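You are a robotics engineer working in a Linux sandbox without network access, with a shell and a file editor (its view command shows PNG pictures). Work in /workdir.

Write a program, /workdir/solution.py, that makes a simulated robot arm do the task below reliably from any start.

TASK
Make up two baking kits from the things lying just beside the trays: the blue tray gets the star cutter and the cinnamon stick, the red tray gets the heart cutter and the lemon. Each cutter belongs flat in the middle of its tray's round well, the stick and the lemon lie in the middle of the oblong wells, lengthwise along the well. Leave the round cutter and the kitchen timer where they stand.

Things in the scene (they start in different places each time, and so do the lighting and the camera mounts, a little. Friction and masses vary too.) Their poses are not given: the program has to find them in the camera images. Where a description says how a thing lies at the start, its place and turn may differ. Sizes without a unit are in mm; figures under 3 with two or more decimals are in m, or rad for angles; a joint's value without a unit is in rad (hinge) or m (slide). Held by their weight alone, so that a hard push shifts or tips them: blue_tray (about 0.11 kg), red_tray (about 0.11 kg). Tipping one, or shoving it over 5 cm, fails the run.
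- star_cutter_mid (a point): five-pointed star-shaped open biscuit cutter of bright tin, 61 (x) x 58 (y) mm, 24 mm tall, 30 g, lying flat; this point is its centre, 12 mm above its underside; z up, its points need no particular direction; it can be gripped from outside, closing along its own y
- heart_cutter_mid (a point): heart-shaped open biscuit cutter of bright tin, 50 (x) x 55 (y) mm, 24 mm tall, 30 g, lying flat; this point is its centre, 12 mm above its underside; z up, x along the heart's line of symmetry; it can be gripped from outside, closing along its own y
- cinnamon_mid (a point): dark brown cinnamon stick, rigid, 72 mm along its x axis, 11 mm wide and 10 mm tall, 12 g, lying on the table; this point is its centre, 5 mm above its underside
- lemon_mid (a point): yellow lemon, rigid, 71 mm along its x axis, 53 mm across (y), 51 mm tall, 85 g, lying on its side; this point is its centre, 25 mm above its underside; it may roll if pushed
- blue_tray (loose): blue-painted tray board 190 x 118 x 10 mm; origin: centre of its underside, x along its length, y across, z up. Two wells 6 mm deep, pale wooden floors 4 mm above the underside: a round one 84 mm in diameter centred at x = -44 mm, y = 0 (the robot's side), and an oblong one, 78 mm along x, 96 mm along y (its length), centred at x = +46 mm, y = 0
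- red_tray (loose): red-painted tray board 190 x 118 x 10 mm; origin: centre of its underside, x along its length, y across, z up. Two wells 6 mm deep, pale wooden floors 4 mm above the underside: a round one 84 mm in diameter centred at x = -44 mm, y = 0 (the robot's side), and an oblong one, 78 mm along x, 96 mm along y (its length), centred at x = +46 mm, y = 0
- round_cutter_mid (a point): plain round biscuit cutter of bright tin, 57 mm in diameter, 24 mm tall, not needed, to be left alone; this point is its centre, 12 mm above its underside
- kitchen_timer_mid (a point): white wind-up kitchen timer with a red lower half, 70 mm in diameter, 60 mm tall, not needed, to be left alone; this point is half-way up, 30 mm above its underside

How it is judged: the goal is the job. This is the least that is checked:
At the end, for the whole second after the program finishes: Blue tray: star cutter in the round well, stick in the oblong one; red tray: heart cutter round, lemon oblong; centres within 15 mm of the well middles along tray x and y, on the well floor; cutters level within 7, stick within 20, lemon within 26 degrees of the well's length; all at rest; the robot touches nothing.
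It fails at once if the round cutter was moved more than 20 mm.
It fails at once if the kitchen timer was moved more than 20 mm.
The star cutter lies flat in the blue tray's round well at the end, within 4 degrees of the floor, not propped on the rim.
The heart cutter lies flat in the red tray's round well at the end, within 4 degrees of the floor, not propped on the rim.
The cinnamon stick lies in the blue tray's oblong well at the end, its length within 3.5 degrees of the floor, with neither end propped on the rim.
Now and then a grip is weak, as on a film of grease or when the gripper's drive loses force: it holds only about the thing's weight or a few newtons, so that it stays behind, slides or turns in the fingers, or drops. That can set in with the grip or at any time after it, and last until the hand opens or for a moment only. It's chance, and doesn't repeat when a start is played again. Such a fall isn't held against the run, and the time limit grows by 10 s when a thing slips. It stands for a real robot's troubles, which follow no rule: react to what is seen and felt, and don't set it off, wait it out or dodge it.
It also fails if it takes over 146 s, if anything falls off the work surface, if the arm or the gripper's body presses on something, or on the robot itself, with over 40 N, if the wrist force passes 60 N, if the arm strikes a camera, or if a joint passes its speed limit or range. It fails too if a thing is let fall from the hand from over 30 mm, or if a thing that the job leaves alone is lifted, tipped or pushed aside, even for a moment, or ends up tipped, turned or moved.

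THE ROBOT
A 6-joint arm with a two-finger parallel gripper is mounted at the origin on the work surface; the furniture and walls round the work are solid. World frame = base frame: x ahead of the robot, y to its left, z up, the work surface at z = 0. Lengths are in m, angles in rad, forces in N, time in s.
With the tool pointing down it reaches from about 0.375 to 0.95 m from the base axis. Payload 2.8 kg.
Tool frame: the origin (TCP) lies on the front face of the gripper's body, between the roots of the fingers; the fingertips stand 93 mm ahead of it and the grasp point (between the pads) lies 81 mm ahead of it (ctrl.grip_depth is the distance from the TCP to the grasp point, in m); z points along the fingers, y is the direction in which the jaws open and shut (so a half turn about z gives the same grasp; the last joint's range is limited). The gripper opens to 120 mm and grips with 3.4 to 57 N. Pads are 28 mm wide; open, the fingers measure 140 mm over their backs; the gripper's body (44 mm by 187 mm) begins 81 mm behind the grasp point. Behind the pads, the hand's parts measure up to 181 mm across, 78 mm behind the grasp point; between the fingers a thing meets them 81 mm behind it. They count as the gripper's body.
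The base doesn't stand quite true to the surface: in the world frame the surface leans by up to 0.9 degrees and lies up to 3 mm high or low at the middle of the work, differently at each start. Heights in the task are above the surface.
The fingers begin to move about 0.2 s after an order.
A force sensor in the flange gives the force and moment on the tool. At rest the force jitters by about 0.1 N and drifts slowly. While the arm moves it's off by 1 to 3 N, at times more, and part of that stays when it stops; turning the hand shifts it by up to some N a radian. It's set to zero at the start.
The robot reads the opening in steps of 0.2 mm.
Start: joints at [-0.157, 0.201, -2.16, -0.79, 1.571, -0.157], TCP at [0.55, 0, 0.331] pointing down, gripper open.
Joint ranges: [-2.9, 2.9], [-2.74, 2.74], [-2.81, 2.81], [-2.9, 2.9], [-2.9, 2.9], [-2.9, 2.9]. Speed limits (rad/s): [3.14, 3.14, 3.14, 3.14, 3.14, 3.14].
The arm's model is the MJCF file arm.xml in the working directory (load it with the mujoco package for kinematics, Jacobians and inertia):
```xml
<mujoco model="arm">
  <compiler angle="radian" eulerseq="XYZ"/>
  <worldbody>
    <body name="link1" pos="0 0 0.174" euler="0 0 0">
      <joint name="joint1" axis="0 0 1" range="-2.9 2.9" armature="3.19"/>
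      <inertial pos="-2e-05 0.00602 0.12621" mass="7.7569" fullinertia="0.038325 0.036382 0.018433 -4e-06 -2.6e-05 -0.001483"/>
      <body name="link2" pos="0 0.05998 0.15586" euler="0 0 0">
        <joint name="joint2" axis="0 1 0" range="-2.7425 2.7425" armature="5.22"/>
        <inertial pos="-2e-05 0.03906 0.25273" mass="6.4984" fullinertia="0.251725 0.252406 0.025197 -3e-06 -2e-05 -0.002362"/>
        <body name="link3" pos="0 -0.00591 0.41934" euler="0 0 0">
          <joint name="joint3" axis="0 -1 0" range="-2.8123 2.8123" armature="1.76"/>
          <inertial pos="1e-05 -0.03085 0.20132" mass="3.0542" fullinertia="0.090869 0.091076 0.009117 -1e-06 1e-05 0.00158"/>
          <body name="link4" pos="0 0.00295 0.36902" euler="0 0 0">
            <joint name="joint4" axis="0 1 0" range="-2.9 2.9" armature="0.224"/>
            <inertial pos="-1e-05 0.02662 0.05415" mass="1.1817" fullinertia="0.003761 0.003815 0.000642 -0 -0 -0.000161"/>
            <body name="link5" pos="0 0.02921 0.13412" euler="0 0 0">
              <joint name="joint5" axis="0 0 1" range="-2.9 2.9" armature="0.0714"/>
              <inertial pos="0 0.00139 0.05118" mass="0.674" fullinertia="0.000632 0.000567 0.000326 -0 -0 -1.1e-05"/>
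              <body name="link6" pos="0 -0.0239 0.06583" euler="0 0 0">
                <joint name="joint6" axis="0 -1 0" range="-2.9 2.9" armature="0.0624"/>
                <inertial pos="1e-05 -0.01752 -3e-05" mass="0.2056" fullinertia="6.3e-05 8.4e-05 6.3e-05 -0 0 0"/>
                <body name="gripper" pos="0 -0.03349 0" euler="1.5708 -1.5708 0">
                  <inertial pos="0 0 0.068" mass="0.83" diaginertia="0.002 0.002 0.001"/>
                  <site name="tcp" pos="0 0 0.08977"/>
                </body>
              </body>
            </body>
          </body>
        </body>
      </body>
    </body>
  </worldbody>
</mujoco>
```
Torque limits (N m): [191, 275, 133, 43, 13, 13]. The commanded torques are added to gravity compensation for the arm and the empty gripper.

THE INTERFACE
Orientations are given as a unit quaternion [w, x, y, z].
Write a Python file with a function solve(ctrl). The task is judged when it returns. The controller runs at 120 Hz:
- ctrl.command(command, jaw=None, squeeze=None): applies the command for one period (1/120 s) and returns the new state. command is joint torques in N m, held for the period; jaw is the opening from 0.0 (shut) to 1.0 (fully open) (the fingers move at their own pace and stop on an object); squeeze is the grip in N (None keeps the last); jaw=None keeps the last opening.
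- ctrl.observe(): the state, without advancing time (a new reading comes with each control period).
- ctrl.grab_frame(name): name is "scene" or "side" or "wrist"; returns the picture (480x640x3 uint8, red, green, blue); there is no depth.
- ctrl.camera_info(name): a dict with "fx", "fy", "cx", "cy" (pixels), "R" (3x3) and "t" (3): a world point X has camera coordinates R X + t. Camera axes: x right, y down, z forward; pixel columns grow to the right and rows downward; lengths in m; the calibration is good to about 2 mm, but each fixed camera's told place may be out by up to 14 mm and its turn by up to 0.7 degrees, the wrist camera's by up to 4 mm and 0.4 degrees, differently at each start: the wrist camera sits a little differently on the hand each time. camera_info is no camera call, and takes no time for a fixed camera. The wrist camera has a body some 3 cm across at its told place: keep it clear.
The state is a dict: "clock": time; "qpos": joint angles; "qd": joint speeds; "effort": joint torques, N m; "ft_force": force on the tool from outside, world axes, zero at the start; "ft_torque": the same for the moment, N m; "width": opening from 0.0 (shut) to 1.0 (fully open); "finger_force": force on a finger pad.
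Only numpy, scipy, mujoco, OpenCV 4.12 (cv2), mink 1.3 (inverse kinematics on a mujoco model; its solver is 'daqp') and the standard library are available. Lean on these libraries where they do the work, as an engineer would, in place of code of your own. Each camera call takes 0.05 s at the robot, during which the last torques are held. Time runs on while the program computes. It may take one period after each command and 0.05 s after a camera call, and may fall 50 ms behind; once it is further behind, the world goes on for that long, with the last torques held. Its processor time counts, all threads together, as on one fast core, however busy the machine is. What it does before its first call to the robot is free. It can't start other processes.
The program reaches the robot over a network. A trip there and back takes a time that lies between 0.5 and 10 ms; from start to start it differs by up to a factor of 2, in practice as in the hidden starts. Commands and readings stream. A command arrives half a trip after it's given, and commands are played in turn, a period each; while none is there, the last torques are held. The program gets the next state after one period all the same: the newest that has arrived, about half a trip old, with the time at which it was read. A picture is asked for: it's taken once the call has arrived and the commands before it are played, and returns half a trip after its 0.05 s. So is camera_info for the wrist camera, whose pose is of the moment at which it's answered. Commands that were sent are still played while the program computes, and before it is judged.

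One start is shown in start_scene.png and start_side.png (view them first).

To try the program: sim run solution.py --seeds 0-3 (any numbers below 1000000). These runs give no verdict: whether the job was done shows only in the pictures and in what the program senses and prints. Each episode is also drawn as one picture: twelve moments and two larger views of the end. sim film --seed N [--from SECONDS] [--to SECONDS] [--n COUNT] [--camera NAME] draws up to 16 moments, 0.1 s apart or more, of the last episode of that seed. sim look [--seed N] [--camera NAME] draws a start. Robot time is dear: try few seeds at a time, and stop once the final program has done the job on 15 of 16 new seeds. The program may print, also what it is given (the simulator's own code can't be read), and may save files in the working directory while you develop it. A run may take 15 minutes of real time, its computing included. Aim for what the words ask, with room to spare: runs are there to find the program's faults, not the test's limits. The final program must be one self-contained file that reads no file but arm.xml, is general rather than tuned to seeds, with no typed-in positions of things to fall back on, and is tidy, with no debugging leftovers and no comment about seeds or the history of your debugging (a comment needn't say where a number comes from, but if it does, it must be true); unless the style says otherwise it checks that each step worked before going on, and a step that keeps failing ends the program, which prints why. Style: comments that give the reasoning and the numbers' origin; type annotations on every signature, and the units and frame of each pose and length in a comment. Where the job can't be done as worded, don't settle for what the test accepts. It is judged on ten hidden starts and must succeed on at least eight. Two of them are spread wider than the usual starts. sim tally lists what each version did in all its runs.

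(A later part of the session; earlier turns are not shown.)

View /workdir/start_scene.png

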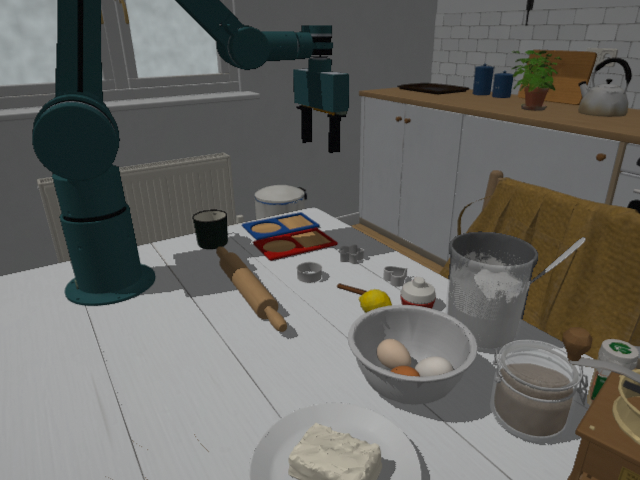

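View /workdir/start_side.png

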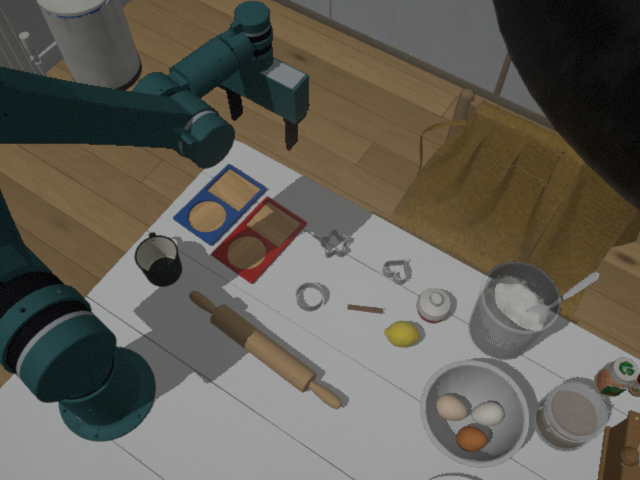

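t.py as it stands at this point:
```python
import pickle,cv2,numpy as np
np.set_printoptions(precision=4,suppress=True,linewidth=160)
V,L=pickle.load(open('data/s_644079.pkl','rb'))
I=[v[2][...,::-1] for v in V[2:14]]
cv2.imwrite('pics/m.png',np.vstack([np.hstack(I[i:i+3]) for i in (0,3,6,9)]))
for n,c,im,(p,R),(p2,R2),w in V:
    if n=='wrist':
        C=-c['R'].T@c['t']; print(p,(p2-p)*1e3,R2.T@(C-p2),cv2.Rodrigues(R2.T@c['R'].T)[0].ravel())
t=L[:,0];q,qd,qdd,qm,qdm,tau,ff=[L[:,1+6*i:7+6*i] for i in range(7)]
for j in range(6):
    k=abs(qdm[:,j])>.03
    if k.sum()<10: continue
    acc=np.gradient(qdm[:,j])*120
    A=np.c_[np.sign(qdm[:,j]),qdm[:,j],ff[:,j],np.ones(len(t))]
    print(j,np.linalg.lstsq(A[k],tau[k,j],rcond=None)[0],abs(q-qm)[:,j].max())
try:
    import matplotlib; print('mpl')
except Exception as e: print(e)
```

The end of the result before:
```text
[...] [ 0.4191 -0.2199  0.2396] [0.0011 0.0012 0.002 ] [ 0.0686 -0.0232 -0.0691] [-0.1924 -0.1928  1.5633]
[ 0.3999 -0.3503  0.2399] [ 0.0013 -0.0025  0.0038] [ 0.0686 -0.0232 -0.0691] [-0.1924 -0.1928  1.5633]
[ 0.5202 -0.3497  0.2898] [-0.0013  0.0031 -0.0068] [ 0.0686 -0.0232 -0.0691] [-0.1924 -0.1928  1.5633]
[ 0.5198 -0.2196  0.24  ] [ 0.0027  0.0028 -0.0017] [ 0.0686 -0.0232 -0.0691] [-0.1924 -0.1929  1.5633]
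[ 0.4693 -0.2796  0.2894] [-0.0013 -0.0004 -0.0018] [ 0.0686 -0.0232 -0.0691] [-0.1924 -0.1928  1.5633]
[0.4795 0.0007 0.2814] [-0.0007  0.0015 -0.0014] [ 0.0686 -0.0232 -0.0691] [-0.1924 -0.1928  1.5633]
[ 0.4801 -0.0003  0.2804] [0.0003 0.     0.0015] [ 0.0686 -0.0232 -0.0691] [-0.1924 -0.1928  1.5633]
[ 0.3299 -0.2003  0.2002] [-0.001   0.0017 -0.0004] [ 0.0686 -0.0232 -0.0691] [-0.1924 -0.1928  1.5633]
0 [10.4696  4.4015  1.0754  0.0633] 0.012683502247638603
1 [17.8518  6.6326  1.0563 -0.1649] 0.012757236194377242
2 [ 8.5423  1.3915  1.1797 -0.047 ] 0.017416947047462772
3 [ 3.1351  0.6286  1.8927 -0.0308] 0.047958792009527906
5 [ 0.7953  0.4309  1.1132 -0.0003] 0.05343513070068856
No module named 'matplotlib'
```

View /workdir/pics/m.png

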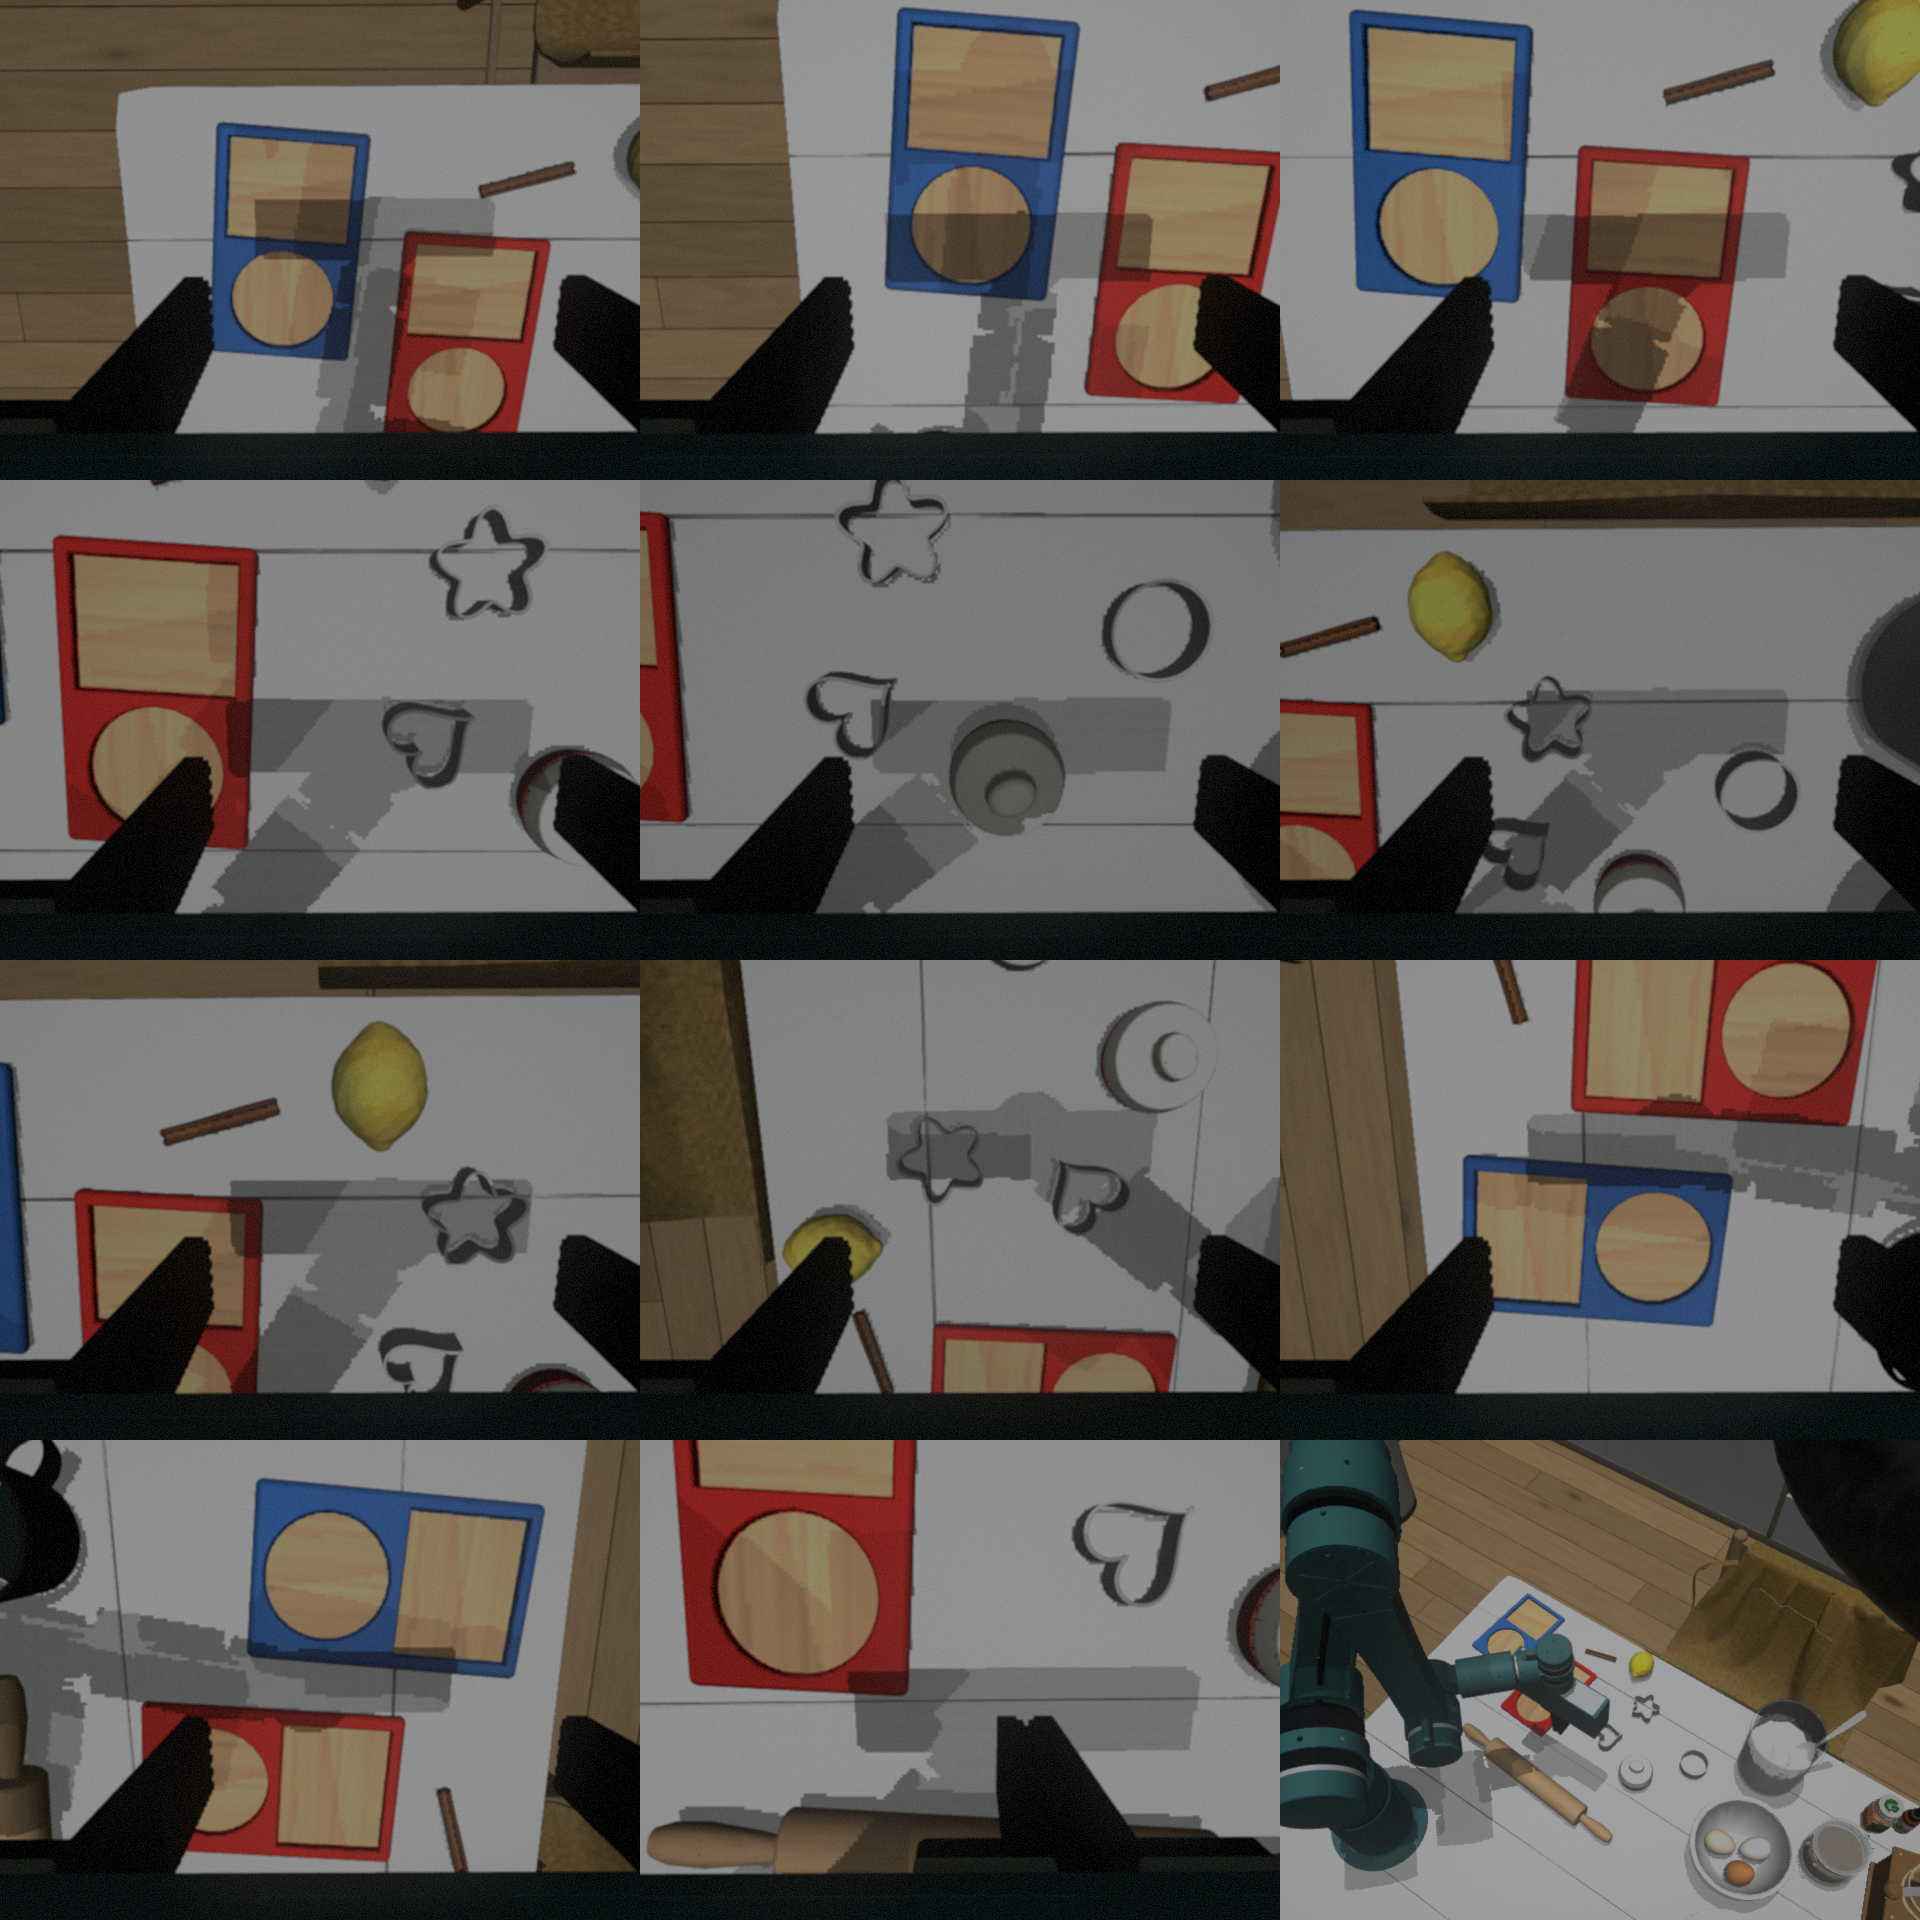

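```bash
cd /workdir; cat > t.py <<'E'
import pickle,cv2,numpy as np
V,L=pickle.load(open('data/s_644079.pkl','rb'))
def bp(c,u,v,z):
    C=-c['R'].T@c['t'];d=c['R'].T@np.array([(u-c['cx'])/c['fx'],(v-c['cy'])/c['fy'],1]);return C+d*(z-C[2])/d[2]
def rect(k,u,v):
    c,im=V[k][1:3];p=bp(c,u,v,.024);print(k,p)
    X,Y=np.meshgrid(p[0]+np.arange(.048,-.048,-.0002),p[1]+np.arange(.048,-.048,-.0002),indexing='ij')
    P=np.stack([X,Y,0*X+.024],-1)@c['R'].T+c['t']
    w=cv2.remap(im,(P[...,0]/P[...,2]*c['fx']+c['cx']).astype('f4'),(P[...,1]/P[...,2]*c['fy']+c['cy']).astype('f4'),cv2.INTER_CUBIC)[...,::-1]
    return cv2.convertScaleAbs(w,alpha=1.7)
I=[rect(*a) for a in [(5,490,82),(6,250,50),(8,478,255),(9,300,198),(5,430,262),(6,208,232),(12,497,112),(9,452,235),(6,520,148),(7,480,310),(6,368,295),(7,268,238)]]
cv2.imwrite('pics/m.png',np.vstack([np.hstack(I[i:i+4]) for i in (0,4,8)]))
E
python3 t.py
```

View /workdir/pics/m.png

```text
5 [ 0.50647524 -0.28937177  0.024     ]
6 [ 0.50310468 -0.29034787  0.024     ]
8 [ 0.50945757 -0.29053925  0.024     ]
9 [ 0.50409142 -0.29594433  0.024     ]
5 [ 0.40496171 -0.2627212   0.024     ]
6 [ 0.40337274 -0.26278199  0.024     ]
12 [ 0.40055492 -0.26231638  0.024     ]
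9 [ 0.40075002 -0.26837419  0.024     ]
6 [ 0.45187116 -0.439673    0.024     ]
7 [ 0.45495398 -0.44107784  0.024     ]
6 [ 0.36472706 -0.35698283  0.024     ]
7 [ 0.5082026 -0.2916634  0.024    ]
```

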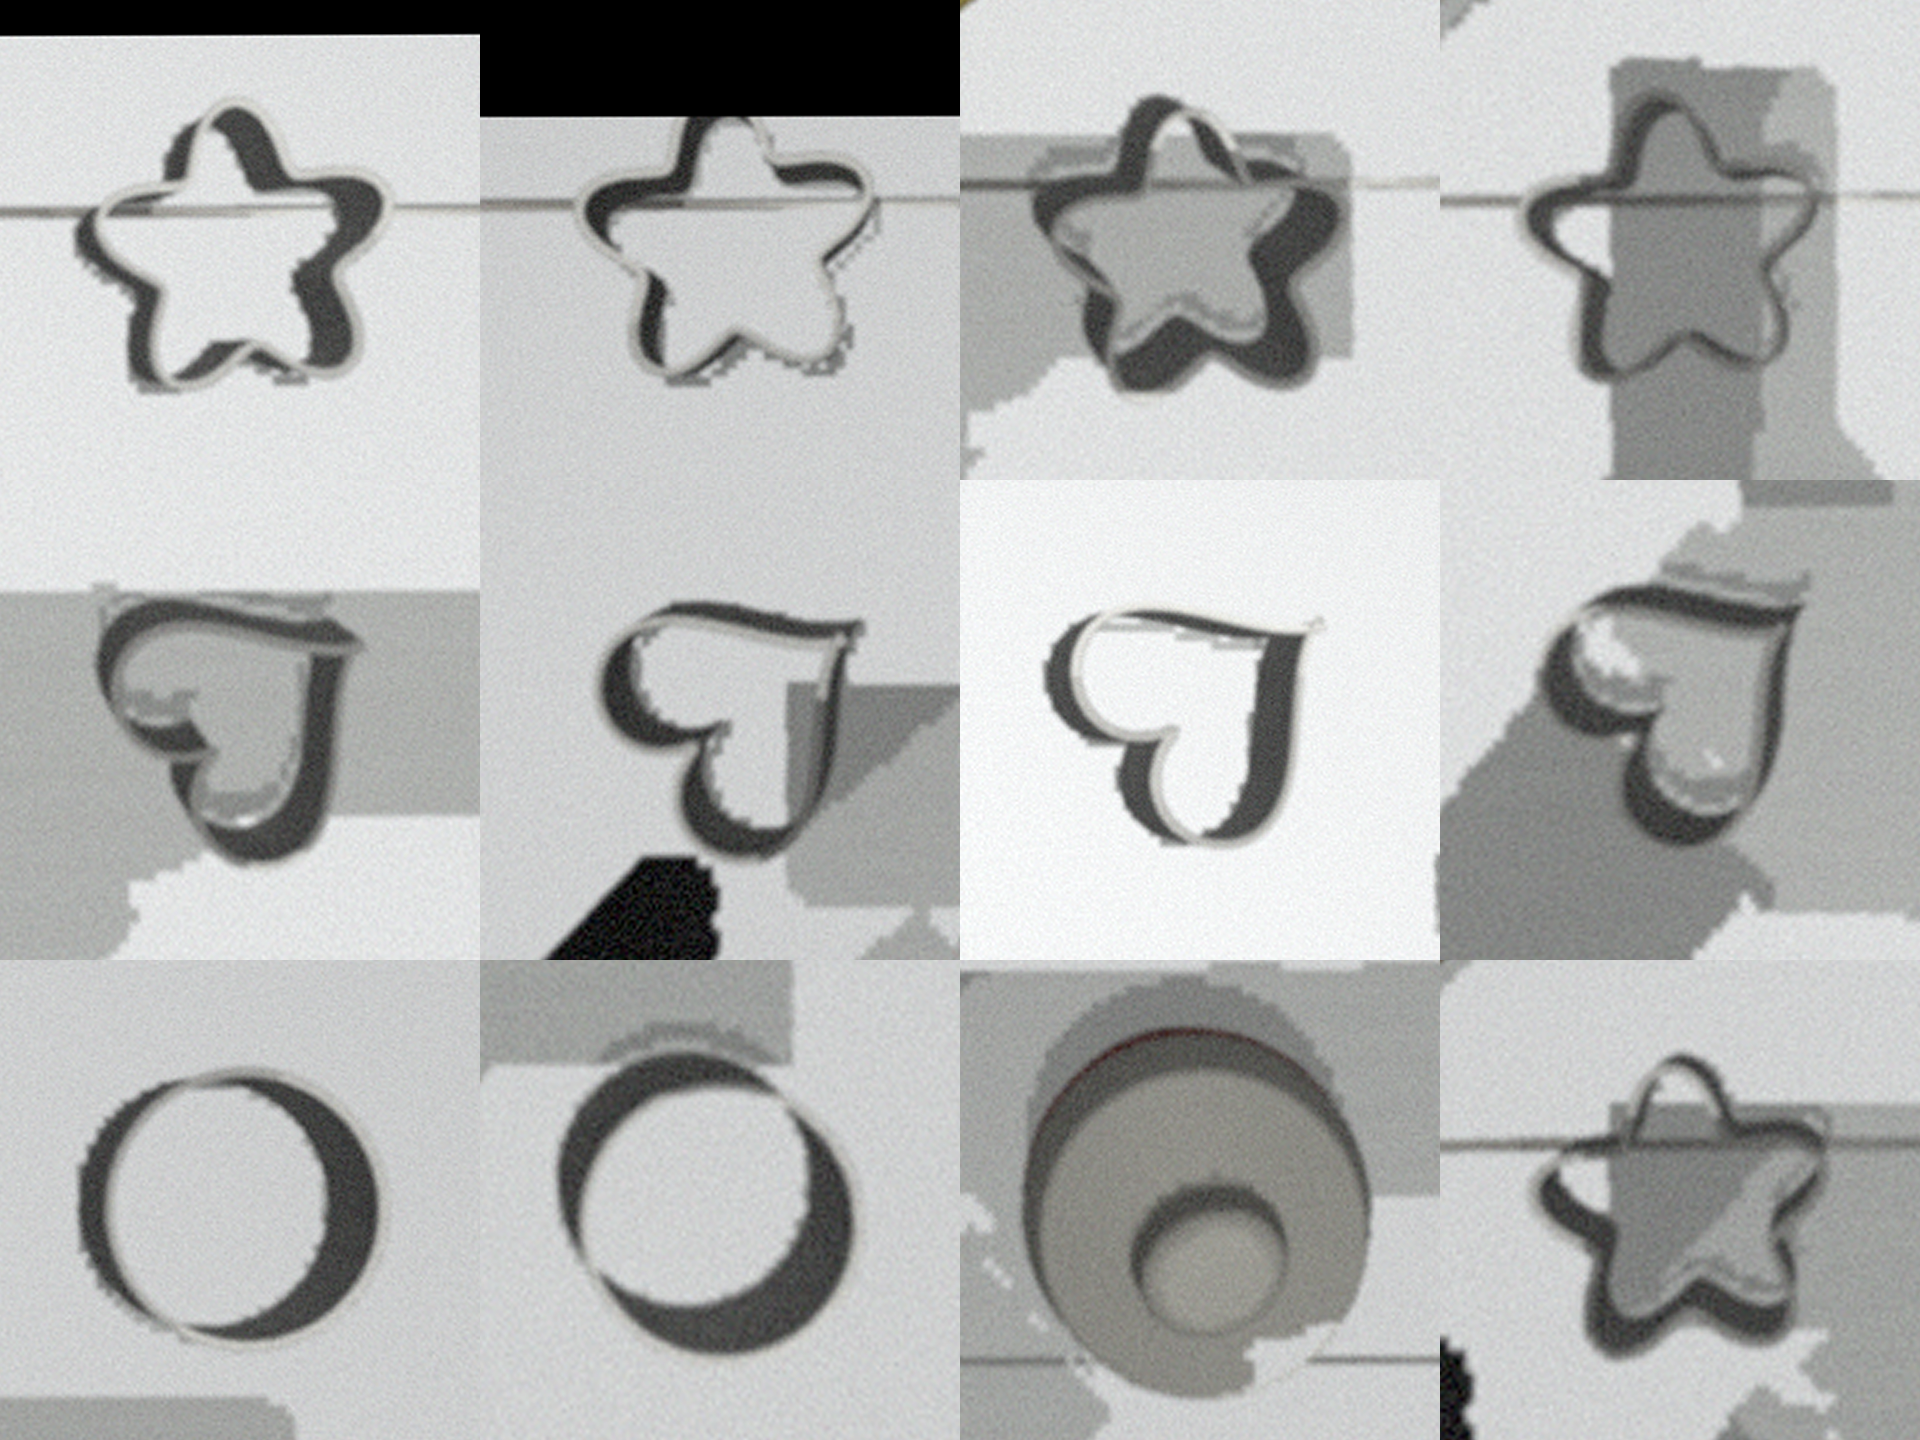

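```bash
cd /workdir; cat > t.py <<'E'
import pickle,cv2,numpy as np,mujoco
from scipy.signal import savgol_filter as sg
np.set_printoptions(precision=4,suppress=True,linewidth=160)
V,L=pickle.load(open('data/s_644079.pkl','rb'))
t=L[:,0];q,qd,qdd,qm,qdm,tau,ff=[L[:,1+6*i:7+6*i] for i in range(7)]; eff=L[:,-6:]
for lag in range(4): print(lag,np.corrcoef(np.diff(tau[:len(t)-lag,0]),np.diff(eff[lag:,0]))[0,1])
print(np.unique(np.round(np.diff(t),4),return_counts=True))
m=mujoco.MjModel.from_xml_path('arm.xml');m.opt.gravity[:]=0;d=mujoco.MjData(m)
acc=sg(qdm,9,2,deriv=1,delta=1/120,axis=0);F=[]
for a,b,c in zip(qm,qdm,acc):
    d.qpos[:]=a;d.qvel[:]=b;d.qacc[:]=c;mujoco.mj_inverse(m,d);F.append(d.qfrc_inverse.copy())
fr=sg(np.roll(tau,1,0),9,2,axis=0)-np.array(F)
I=[]
for j in range(6):
    im=np.full((400,600,3),255,'u1');sx=abs(qdm[:,j]).max();sy=abs(fr[:,j]).max()
    for a,b in zip(qdm[:,j],fr[:,j]): cv2.circle(im,(int(300+290*a/sx),int(200-190*b/sy)),1,(200,0,0))
    cv2.putText(im,'%d %.2f %.2f'%(j,sx,sy),(5,20),0,.6,0);I.append(im)
im=np.full((400,1800,3),255,'u1')
for k in range(3): cv2.polylines(im,[np.c_[t*88,200-L[:,43+k]*90].astype('i4')],0,[255*(k==i) for i in range(3)])
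cv2.imwrite('pics/m.png',np.vstack([np.hstack(I[:3]),np.hstack(I[3:]),im]))
E
python3 t.py
for s in $(seq 10 39); do sim look --seed $s --camera side; done | awk '{print $2}' > looks.txt
python3 -c "
import cv2,numpy as np
I=[cv2.putText(cv2.imread(f.strip())[110:410,150:550].copy(),str(10+i),(5,290),0,.8,(0,0,255),2) for i,f in enumerate(open('looks.txt'))]
cv2.imwrite('pics/m2.png',np.vstack([np.hstack(I[i:i+5]) for i in range(0,30,5)]))"
```

View /workdir/pics/m.png

View /workdir/pics/m2.png

```text
0 0.9912206648954135
1 0.3626233098119355
2 0.5566146433058639
3 0.5298156707666903
(array([0.0083, 0.0084, 0.0167, 0.0583, 0.0584, 0.0667]), array([1461,  728,    2,    8,    5,    1]))
```

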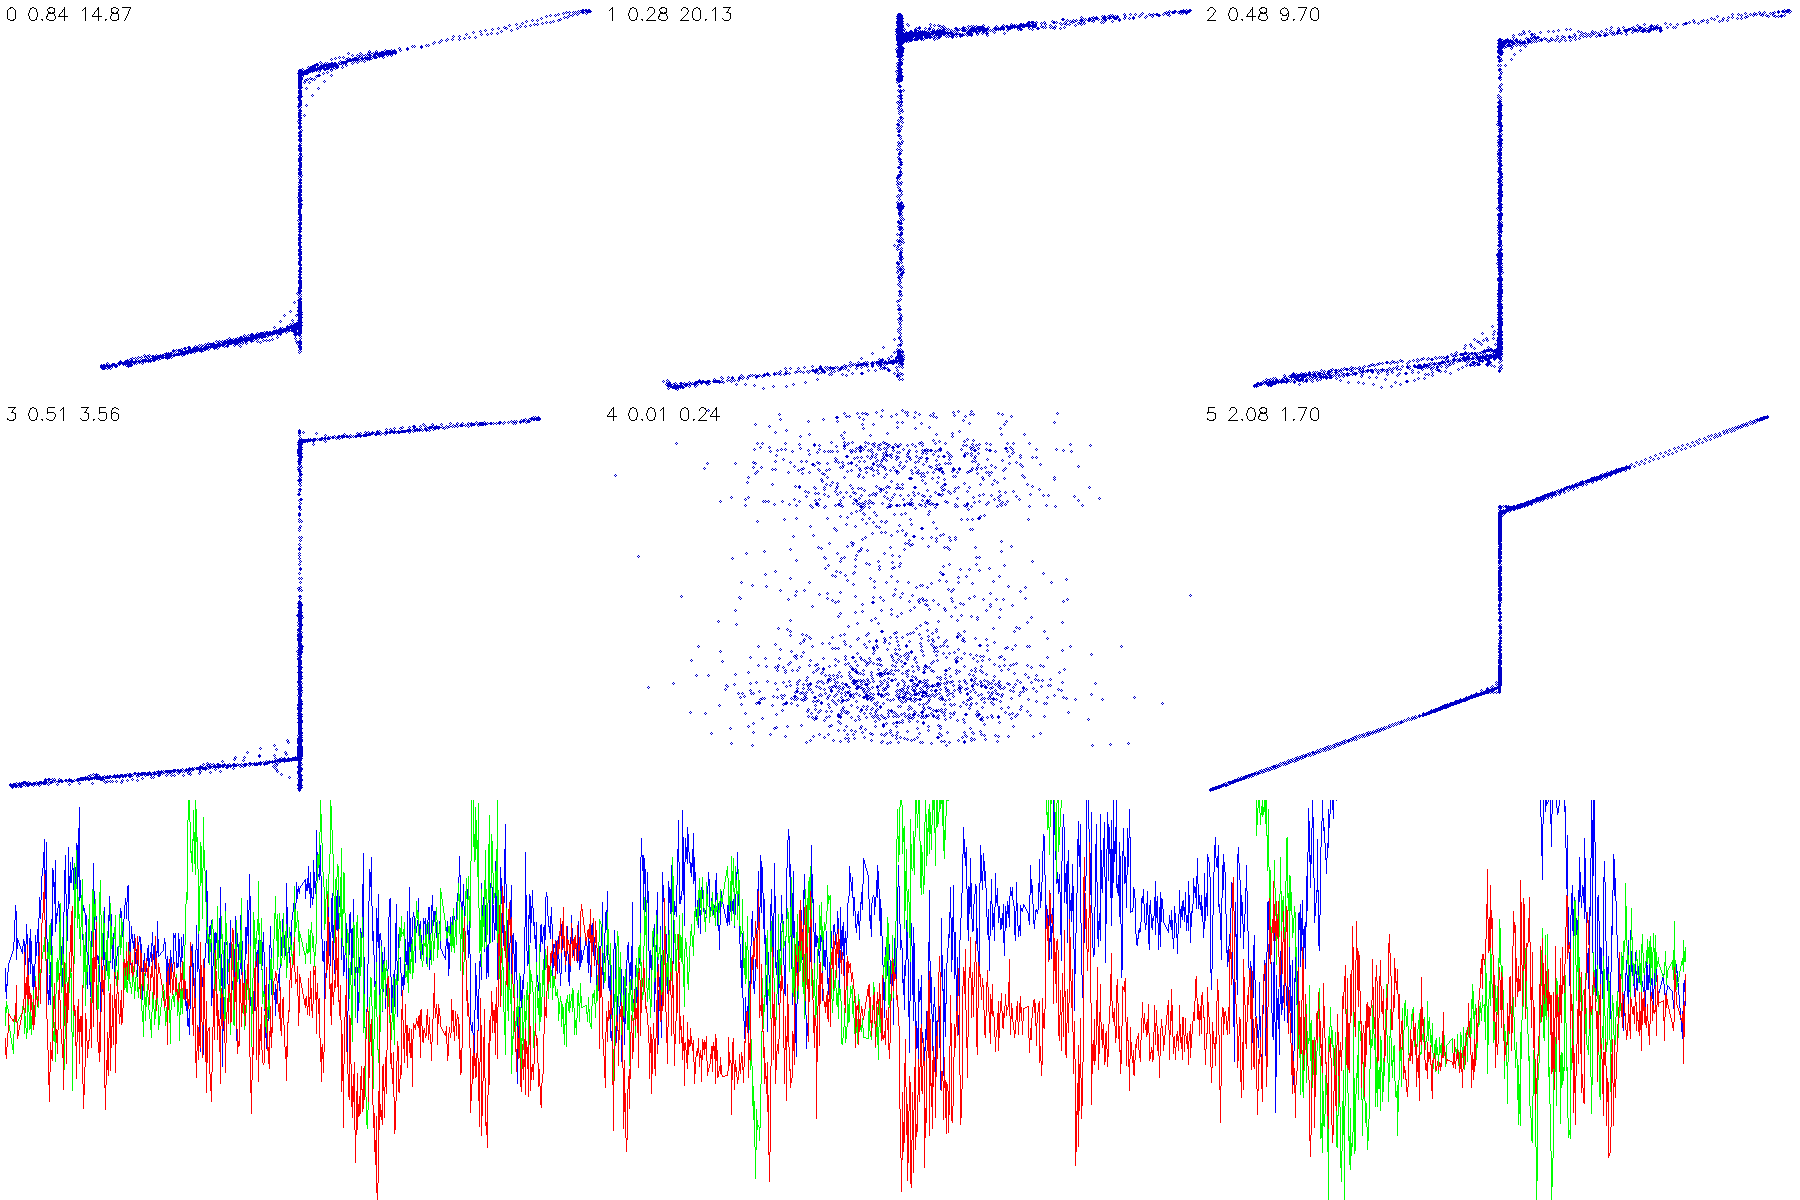

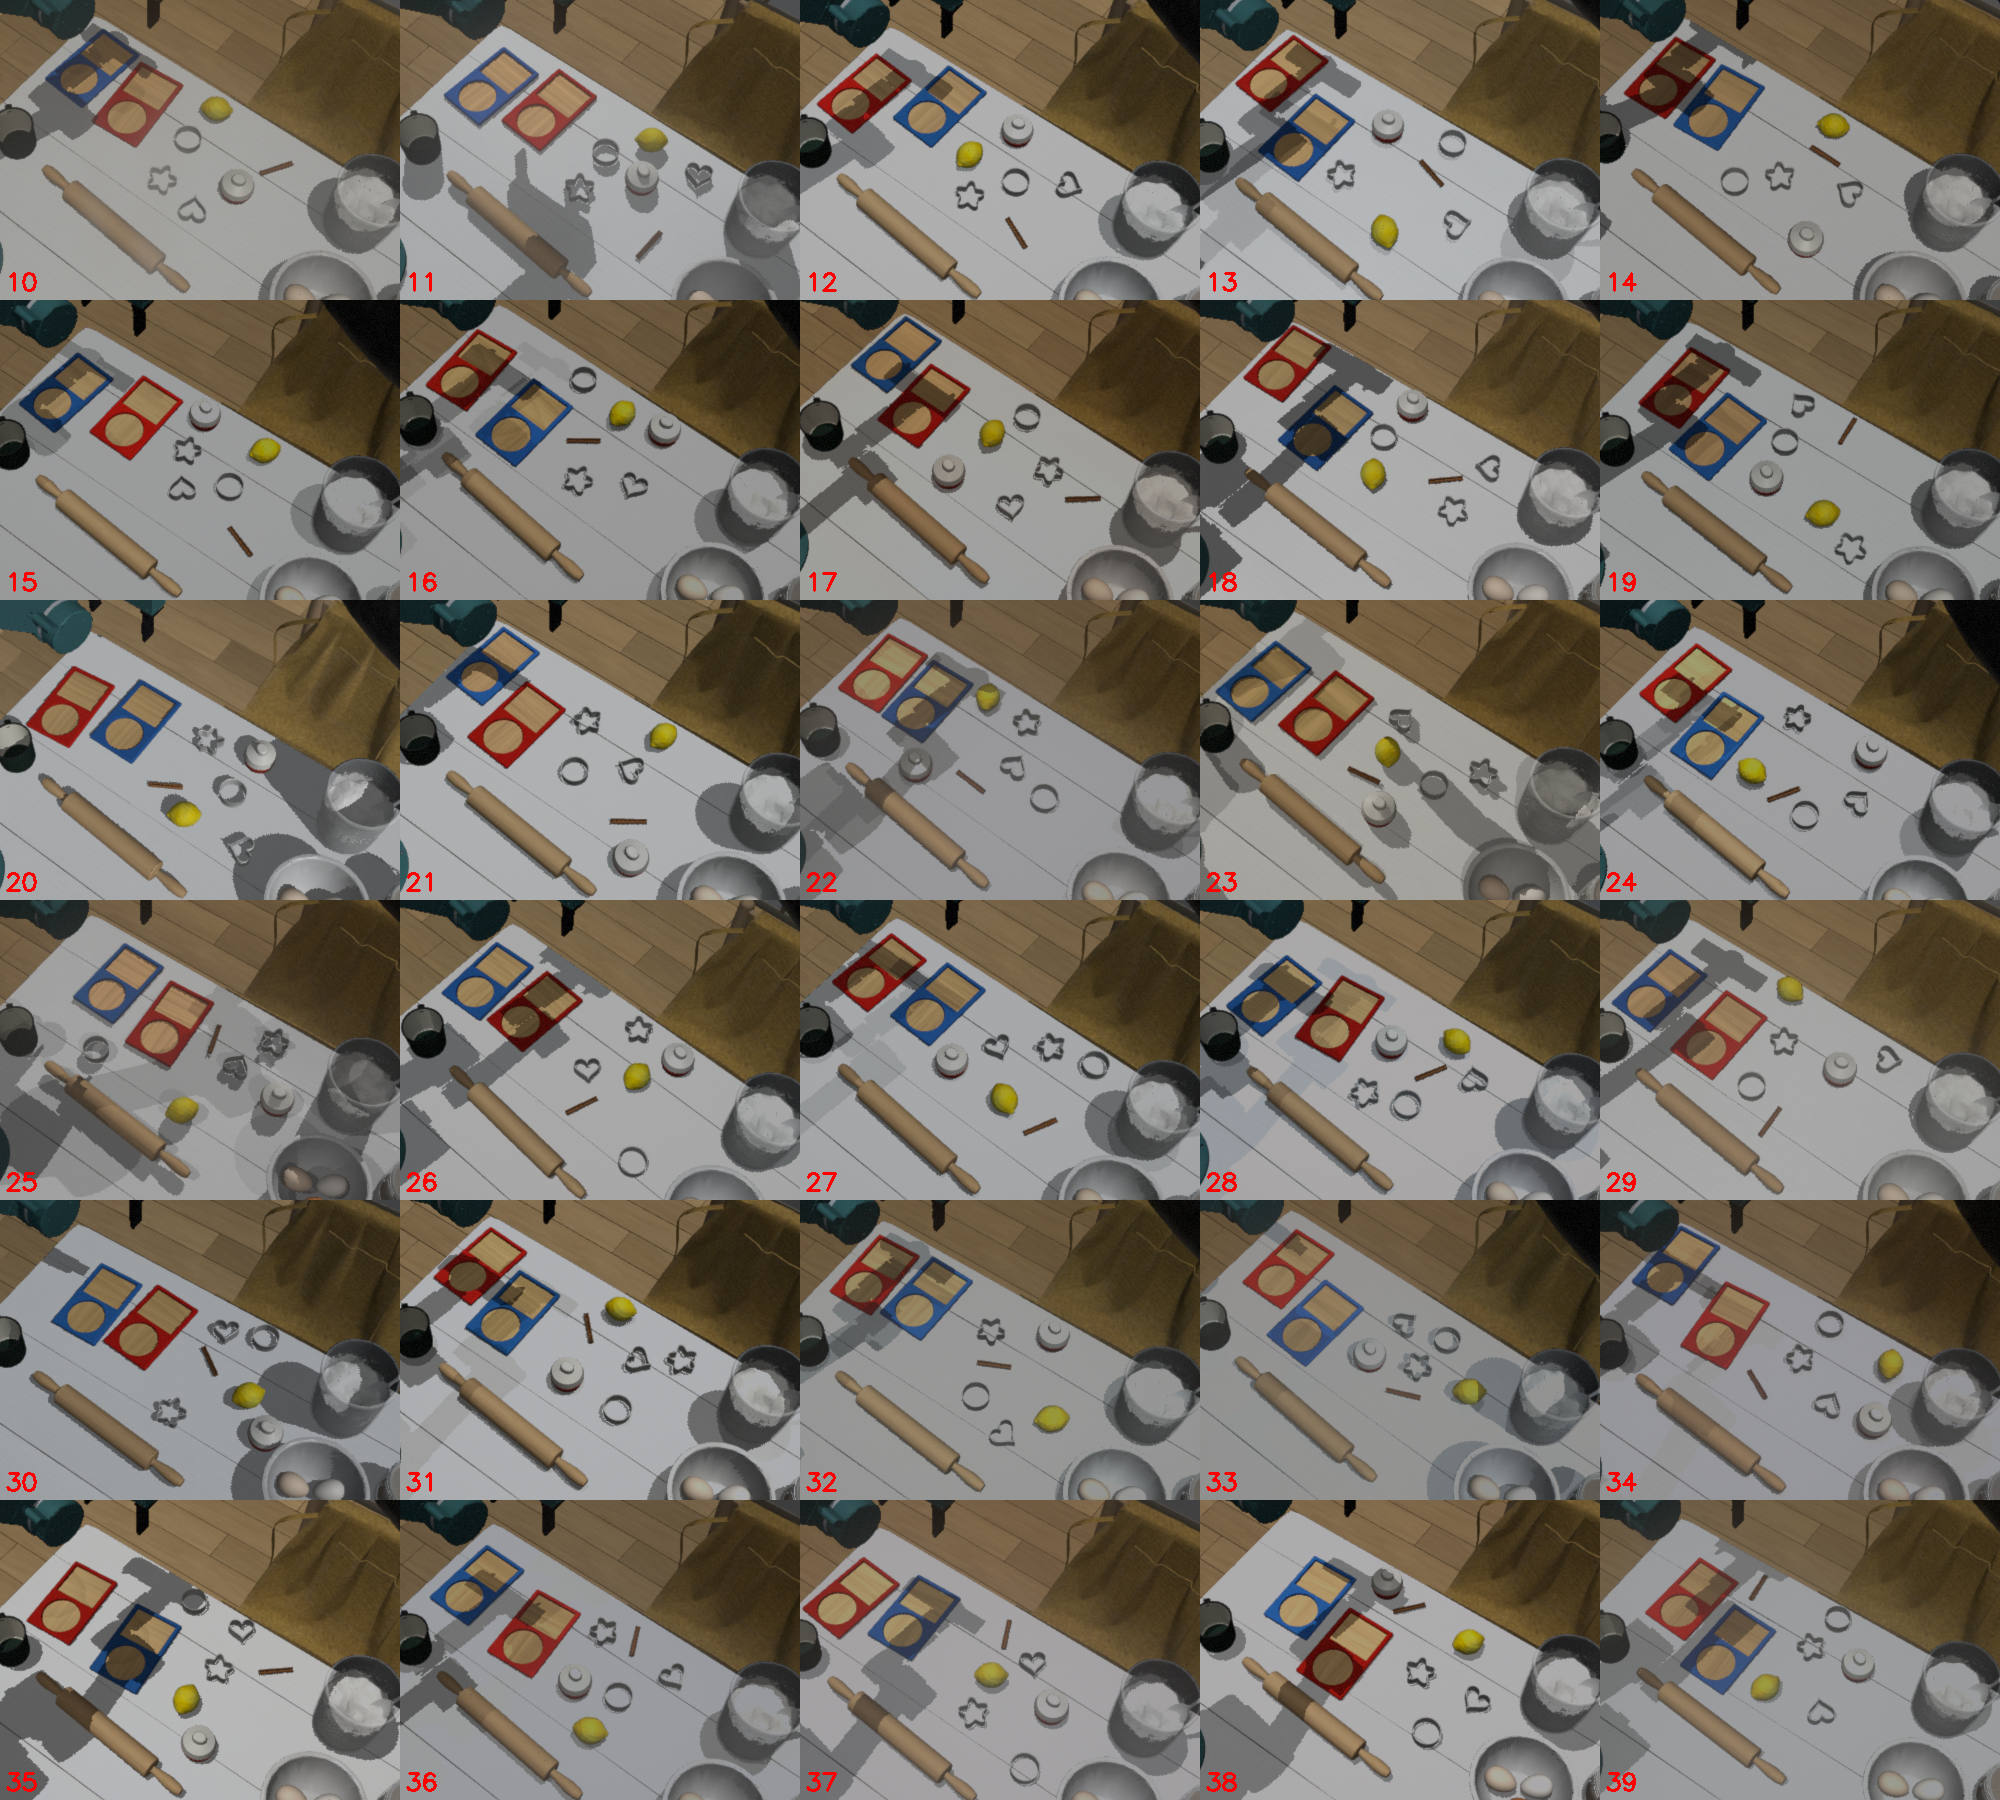

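```bash
cd /workdir; mkdir -p parts; cat > parts/a_head.py <<'E'
"""Make up two baking kits: star cutter and stick on the blue tray, heart cutter and lemon on the red.

1. Photograph the table with the wrist camera. The trays, whose sizes are known, serve as
   calibration targets for the camera's mount and for the lean of the table.
2. Find each thing by fitting its shape to all pictures at once. Shadows lie flat and move with
   the arm, so they don't agree from picture to picture as a real outline does.
3. For each thing: grip it where the fingers have most room, carry it low, set it down by touch and
   look at the result. A thing that slipped or lies badly is found again and picked up anew.

Units are m, rad, s and N; image coordinates are in pixels. "World" is the robot's base frame,
"tool" the TCP frame. A "height" is measured from the (leaning) table, a "z" from the world origin.
"""
from __future__ import annotations

from collections.abc import Callable, Sequence
from dataclasses import dataclass, field

import cv2
import mink
import mujoco
import numpy as np
from scipy.interpolate import CubicSpline
from scipy.optimize import least_squares, minimize
from scipy.spatial.transform import Rotation
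from typing import Any

Array = np.ndarray

# The robot, from its description.
PERIOD = 1 / 120        # s
MAX_OPENING = 0.120     # m between the pads
TIP_DEPTH = 0.093       # m from the TCP to the fingertips, along tool z
PAD_WIDTH = 0.028       # m along tool x
FINGER_THICKNESS = 0.010  # m along tool y: (140 - 120) / 2 mm
BODY_HALF = (0.022, 0.094)  # m, half the gripper's body along tool x and y


class Failure(Exception):
    """A step could not be done; the message says why."""


def wrap(angle: float, period: float) -> float:
    """The angle (rad) nearest to zero among those a whole number of periods from `angle`."""
    return (angle + period / 2) % period - period / 2


def turn(yaw: float) -> Array:
    """The 2x2 matrix that turns by `yaw` (rad) about world z."""
    return np.array([[np.cos(yaw), -np.sin(yaw)], [np.sin(yaw), np.cos(yaw)]])

E
cat > parts/b_arm.py <<'E'

# ------------------------------------------------------------------------------------- the arm

class Arm:
    """Torque control of straight moves with the tool pointing down.

    A pose is `tip`, the point midway between the fingertips (world, m), and `yaw`, the
    direction of tool x about world z (rad). The jaws close at right angles to that direction.
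    """

    BANDWIDTH = 20.0  # rad/s; leaves phase margin for a 10 ms round trip plus one period's hold
    # Friction (N m, N m s/rad), fitted to logged moves. Joint 5 doesn't turn while the tool points
    # down, so it is given joint 6's values. The dry part varies and is adapted on the move.
    DRY_FRICTION = np.array([10.5, 17.5, 8.3, 3.0, 0.8, 0.8])
    VISCOUS_FRICTION = np.array([4.4, 6.6, 2.5, 0.8, 0.4, 0.4])

    def __init__(self, ctrl: Any) -> None:
        self.ctrl = ctrl
        self.model = mujoco.MjModel.from_xml_path("arm.xml")
        self.model.opt.gravity[:] = 0.0  # the robot compensates gravity itself
        self.data = mujoco.MjData(self.model)
        self.configuration = mink.Configuration(self.model)
        self.task = mink.FrameTask("tcp", "site", position_cost=1.0, orientation_cost=1.0)
        self.limits = [mink.ConfigurationLimit(self.model)]
        self.state = ctrl.observe()
        self.q = np.array(self.state["qpos"])  # joint set point, rad
        self.dry_friction = self.DRY_FRICTION.copy()
        self.integral = np.zeros(6)
        self.jaw = 1.0
        self.squeeze = 20.0
        self.tip = self.measured_tip()
        self.yaw = 0.0

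    @property
    def opening(self) -> float:
        """The measured distance between the pads, m."""
        return self.state["width"] * MAX_OPENING

    def tool_pose(self) -> tuple[Array, Array]:
        """The measured TCP (world, m) and the rotation from tool to world."""
        self.data.qpos[:] = self.state["qpos"]
        mujoco.mj_kinematics(self.model, self.data)
        site = self.data.site("tcp")
        return site.xpos.copy(), site.xmat.reshape(3, 3).copy()

    def measured_tip(self) -> Array:
        """The point between the fingertips (world, m) according to the joint readings."""
        origin, axes = self.tool_pose()
        return origin + TIP_DEPTH * axes[:, 2]

    def joints_for(self, tip: Array, yaw: float, guess: Array) -> Array:
        """Joint angles (rad) near `guess` that reach the pose."""
        axes = Rotation.from_euler("xz", [np.pi, yaw]).as_matrix()
        self.task.set_target(mink.SE3.from_rotation_and_translation(
            mink.SO3.from_matrix(axes), tip + [0.0, 0.0, TIP_DEPTH]))
        self.configuration.update(guess)
        for _ in range(30):
            change = mink.solve_ik(self.configuration, [self.task], 1.0, "daqp", damping=1e-8,
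                                   limits=self.limits)
            self.configuration.integrate_inplace(change, 1.0)
            if np.linalg.norm(self.task.compute_error(self.configuration)) < 1e-5:
                return self.configuration.q.copy()
        raise Failure(f"the arm can't reach {np.round(tip, 3)}")

    def step(self, speed: Array, acceleration: Array) -> None:
        """One period of computed-torque control towards self.q, which moves as given (rad, s)."""
        # The reading is about one period older than the set point.
        error = self.q - speed * PERIOD - self.state["qpos"]
        speed_error = speed - acceleration * PERIOD - self.state["qd"]
        self.integral += error * PERIOD
        w = self.BANDWIDTH
        correction = w * w * (error + 0.2 * w * self.integral) + 1.5 * w * speed_error
        self.data.qpos[:], self.data.qvel[:], self.data.qacc[:] = self.q, speed, acceleration
        mujoco.mj_inverse(self.model, self.data)
        feedback = np.zeros(6)
        mujoco.mj_mulM(self.model, self.data, feedback, correction)
        # Feedback that keeps pushing along the motion is friction not yet accounted for.
        self.dry_friction += 2.0 * PERIOD * feedback * np.sign(speed) * (np.abs(speed) > 0.03)
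        self.dry_friction = self.dry_friction.clip(0.3 * self.DRY_FRICTION, 2 * self.DRY_FRICTION)
        # The error term helps a joint that has stuck short of its goal to break loose.
        direction = np.tanh((speed + 5.0 * error) / 0.01)
        friction = self.dry_friction * direction + self.VISCOUS_FRICTION * speed
        self.send(self.data.qfrc_inverse + feedback + friction)

    def send(self, torques: Array) -> None:
        """Apply joint torques (N m) and the standing gripper order for one period."""
        self.state = self.ctrl.command(torques, jaw=self.jaw, squeeze=self.squeeze)

    def hold(self, duration: float) -> None:
        """Keep the pose for `duration` s."""
        for _ in range(round(duration / PERIOD)):
            self.step(np.zeros(6), np.zeros(6))

    def park(self) -> None:
        """Let joint friction hold the arm: zero torque is safe to leave on while computing."""
        self.integral[:] = 0.0
        for _ in range(3):
            self.send(np.zeros(6))

    def move(self, tip: Sequence[float], yaw: float | None = None, speed: float = 0.25,
             stop: Callable[[], bool] | None = None) -> bool:
        """Go straight to the pose at a mean `speed` (m/s). True if `stop` cut the move short."""
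        start, start_yaw = self.tip, self.yaw
        shift = np.asarray(tip) - start
        twist = 0.0 if yaw is None else yaw - start_yaw
        distance = float(np.linalg.norm(shift))
        knots = np.linspace(0.0, 1.0, 4 + int(distance / 0.1))
        path = [self.q]
        for knot in knots[1:]:
            path.append(self.joints_for(start + knot * shift, start_yaw + knot * twist, path[-1]))
        spline = CubicSpline(knots, path)
        # The cosine profile peaks at pi / 2 times its mean speed, so a mean of 1.3 rad/s uses two
        # thirds of the joints' limit. The roots keep the acceleration near 1.5 m/s^2 and 8 rad/s^2.
        sweep = float(np.abs(spline(knots, 1)).max())
        duration = max(distance / speed, sweep / 1.3, 1.8 * distance ** 0.5, 0.8 * sweep ** 0.5, 0.1)
        count = int(np.ceil(duration / PERIOD))
        rate = np.pi / (count * PERIOD)
        for phase in np.linspace(0.0, np.pi, count + 1)[1:]:
            s = (1 - np.cos(phase)) / 2
            ds, dds = rate * np.sin(phase) / 2, rate ** 2 * np.cos(phase) / 2
            self.q, self.tip, self.yaw = spline(s), start + s * shift, start_yaw + s * twist
            self.step(spline(s, 1) * ds, spline(s, 2) * ds ** 2 + spline(s, 1) * dds)
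            if stop is not None and stop():
                return True
        return False

    def move_z(self, z: float, speed: float = 0.2, stop: Callable[[], bool] | None = None) -> bool:
        """Move the fingertips straight up or down to world `z` (m); otherwise like `move`."""
        return self.move([*self.tip[:2], z], speed=speed, stop=stop)

    def descend(self, z: float, speed: float, force: float) -> bool:
        """Go down to world `z` (m) at `speed` (m/s). True if stopped by a push of `force` N."""
        readings = []
        for _ in range(10):  # the sensor's offset changes with every move, so take it afresh
            self.hold(PERIOD)
            readings.append(self.state["ft_force"][2])
        offset = np.mean(readings)

        def touching() -> bool:
            readings.append(self.state["ft_force"][2])
            return min(readings[-2:]) > offset + force  # one high reading may be noise

        touched = self.move_z(z, speed, touching)
        if touched:  # give up the lag, which would go on pressing
            self.q, self.tip = np.array(self.state["qpos"]), self.measured_tip()
        return touched

    def order_jaws(self, opening: float) -> None:
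        """Start the fingers towards `opening` (m) without waiting for them."""
        self.jaw = float(np.clip(opening / MAX_OPENING, 0.0, 1.0))

    def wait_for_jaws(self) -> None:
        """Hold until the fingers reach the ordered opening or have stalled on something."""
        history = []
        for _ in range(round(2.0 / PERIOD)):
            if abs(self.opening - self.jaw * MAX_OPENING) < 0.001:
                return
            self.hold(PERIOD)
            history.append(self.opening)
            # They start 0.2 s late, so standing still counts only after twice that.
            if len(history) * PERIOD > 0.4 and np.ptp(history[-15:]) < 0.0003:
                return

E
cat parts/a_head.py parts/b_arm.py > probe.py; cat >> probe.py <<'E'
import pickle
def solve(ctrl):
    a=Arm(ctrl); V=[]; L=[]
    st=a.step
    def step(v,ac):
        st(v,ac); L.append(np.r_[a.state['clock'],a.tip,a.measured_tip(),a.q-a.state['qpos'],a.state['ft_force']])
    a.step=step
    def snap(n='wrist'):
        a.hold(.15);a.park(); im=ctrl.grab_frame(n); c=ctrl.camera_info(n); V.append((n,c,im,a.tool_pose(),a.opening))
    snap('side'); snap('scene'); a.order_jaws(0)
    for x,y,w in [(.53,.04,0),(.47,-.03,1.4),(.41,.04,0),(.47,.0,-1.4),(.40,-.11,0),(.39,-.25,0),(.39,-.39,0),(.53,-.39,0),(.53,-.25,0),(.53,-.11,0)]:
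        a.move((x,y,.18),w); a.wait_for_jaws(); snap()
    L=np.array(L); e=np.linalg.norm(L[:,1:4]-L[:,4:7],axis=1); print(np.percentile(e,[50,90,100]),a.dry_friction)
    k=int(abs(V[0][1]['t'][0])*1e6); print('key',k)
    pickle.dump((V,L),open('data/k_%d.pkl'%k,'wb'))
E
cat > ren.py <<'E'
import sys,re,os
for l in sys.stdin:
    print(l,end='')
    m=re.match(r'seed (\d+):',l)
    if m: s=m[1]
    m=re.search(r'key (\d+)',l)
    if m and os.path.exists(f'data/k_{m[1]}.pkl'): os.rename(f'data/k_{m[1]}.pkl',f'data/{sys.argv[1]}{s}.pkl')
E
sim run probe.py --seeds 10,18,20,23,25,33 | python3 ren.py v; ls data
```

```text
seed 10: ran (12.92 s)
  peaks (forces smoothed over 0.04 s; joint_speed as a share of its limit): {'wrist_N': 1.9, 'joint_speed': 0.64}
  printed:
    [0.00022483 0.00075954 0.00202948] [10.49771385 17.87084715  8.22523033  3.00709712  0.8         0.79367651]
    key 386079
seed 18: ran (12.91 s)
  peaks (forces smoothed over 0.04 s; joint_speed as a share of its limit): {'wrist_N': 1.89, 'joint_speed': 0.64}
  printed:
    [0.00022805 0.00075673 0.00196448] [10.48870733 17.86838545  8.21068089  3.00581585  0.8         0.79355482]
    key 387913
seed 20: ran (12.91 s)
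  peaks (forces smoothed over 0.04 s; joint_speed as a share of its limit): {'wrist_N': 1.89, 'joint_speed': 0.64}
  printed:
    [0.00021224 0.00074976 0.00195439] [10.4914556  17.89125741  8.21278427  3.005467    0.8         0.79363695]
    key 418217
seed 23: ran (12.91 s)
  peaks (forces smoothed over 0.04 s; joint_speed as a share of its limit): {'wrist_N': 1.89, 'joint_speed': 0.64}
  printed:
    [0.0002141  0.0007492  0.00198864] [10.48968501 17.88723291  8.22132703  3.00541228  0.8         0.79356169]
    key 407288
seed 25: ran (12.92 s)
  peaks (forces smoothed over 0.04 s; joint_speed as a share of its limit): {'wrist_N': 1.9, 'joint_speed': 0.64}
  printed:
    [0.00021946 0.0007633  0.00201358] [10.49841308 17.88725278  8.22055548  3.00818027  0.8         0.79354446]
    key 394652
seed 33: ran (12.91 s)
  peaks (forces smoothed over 0.04 s; joint_speed as a share of its limit): {'wrist_N': 1.91, 'joint_speed': 0.64}
  printed:
    [0.00021324 0.00076526 0.00204985] [10.4930471  17.87266055  8.22574992  3.00827326  0.8         0.79358934]
    key 422317
seed 10 drawn, picture: /workdir/pics/film_11_10.png
seed 18 drawn, picture: /workdir/pics/film_11_18.png
seed 20 drawn, picture: /workdir/pics/film_11_20.png
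seed 23 drawn, picture: /workdir/pics/film_11_23.png
seed 25 drawn, picture: /workdir/pics/film_11_25.png
seed 33 drawn, picture: /workdir/pics/film_11_33.png
6 run
p.pkl
s_644079.pkl
v10.pkl
v18.pkl
v20.pkl
v23.pkl
v25.pkl
v33.pkl
```

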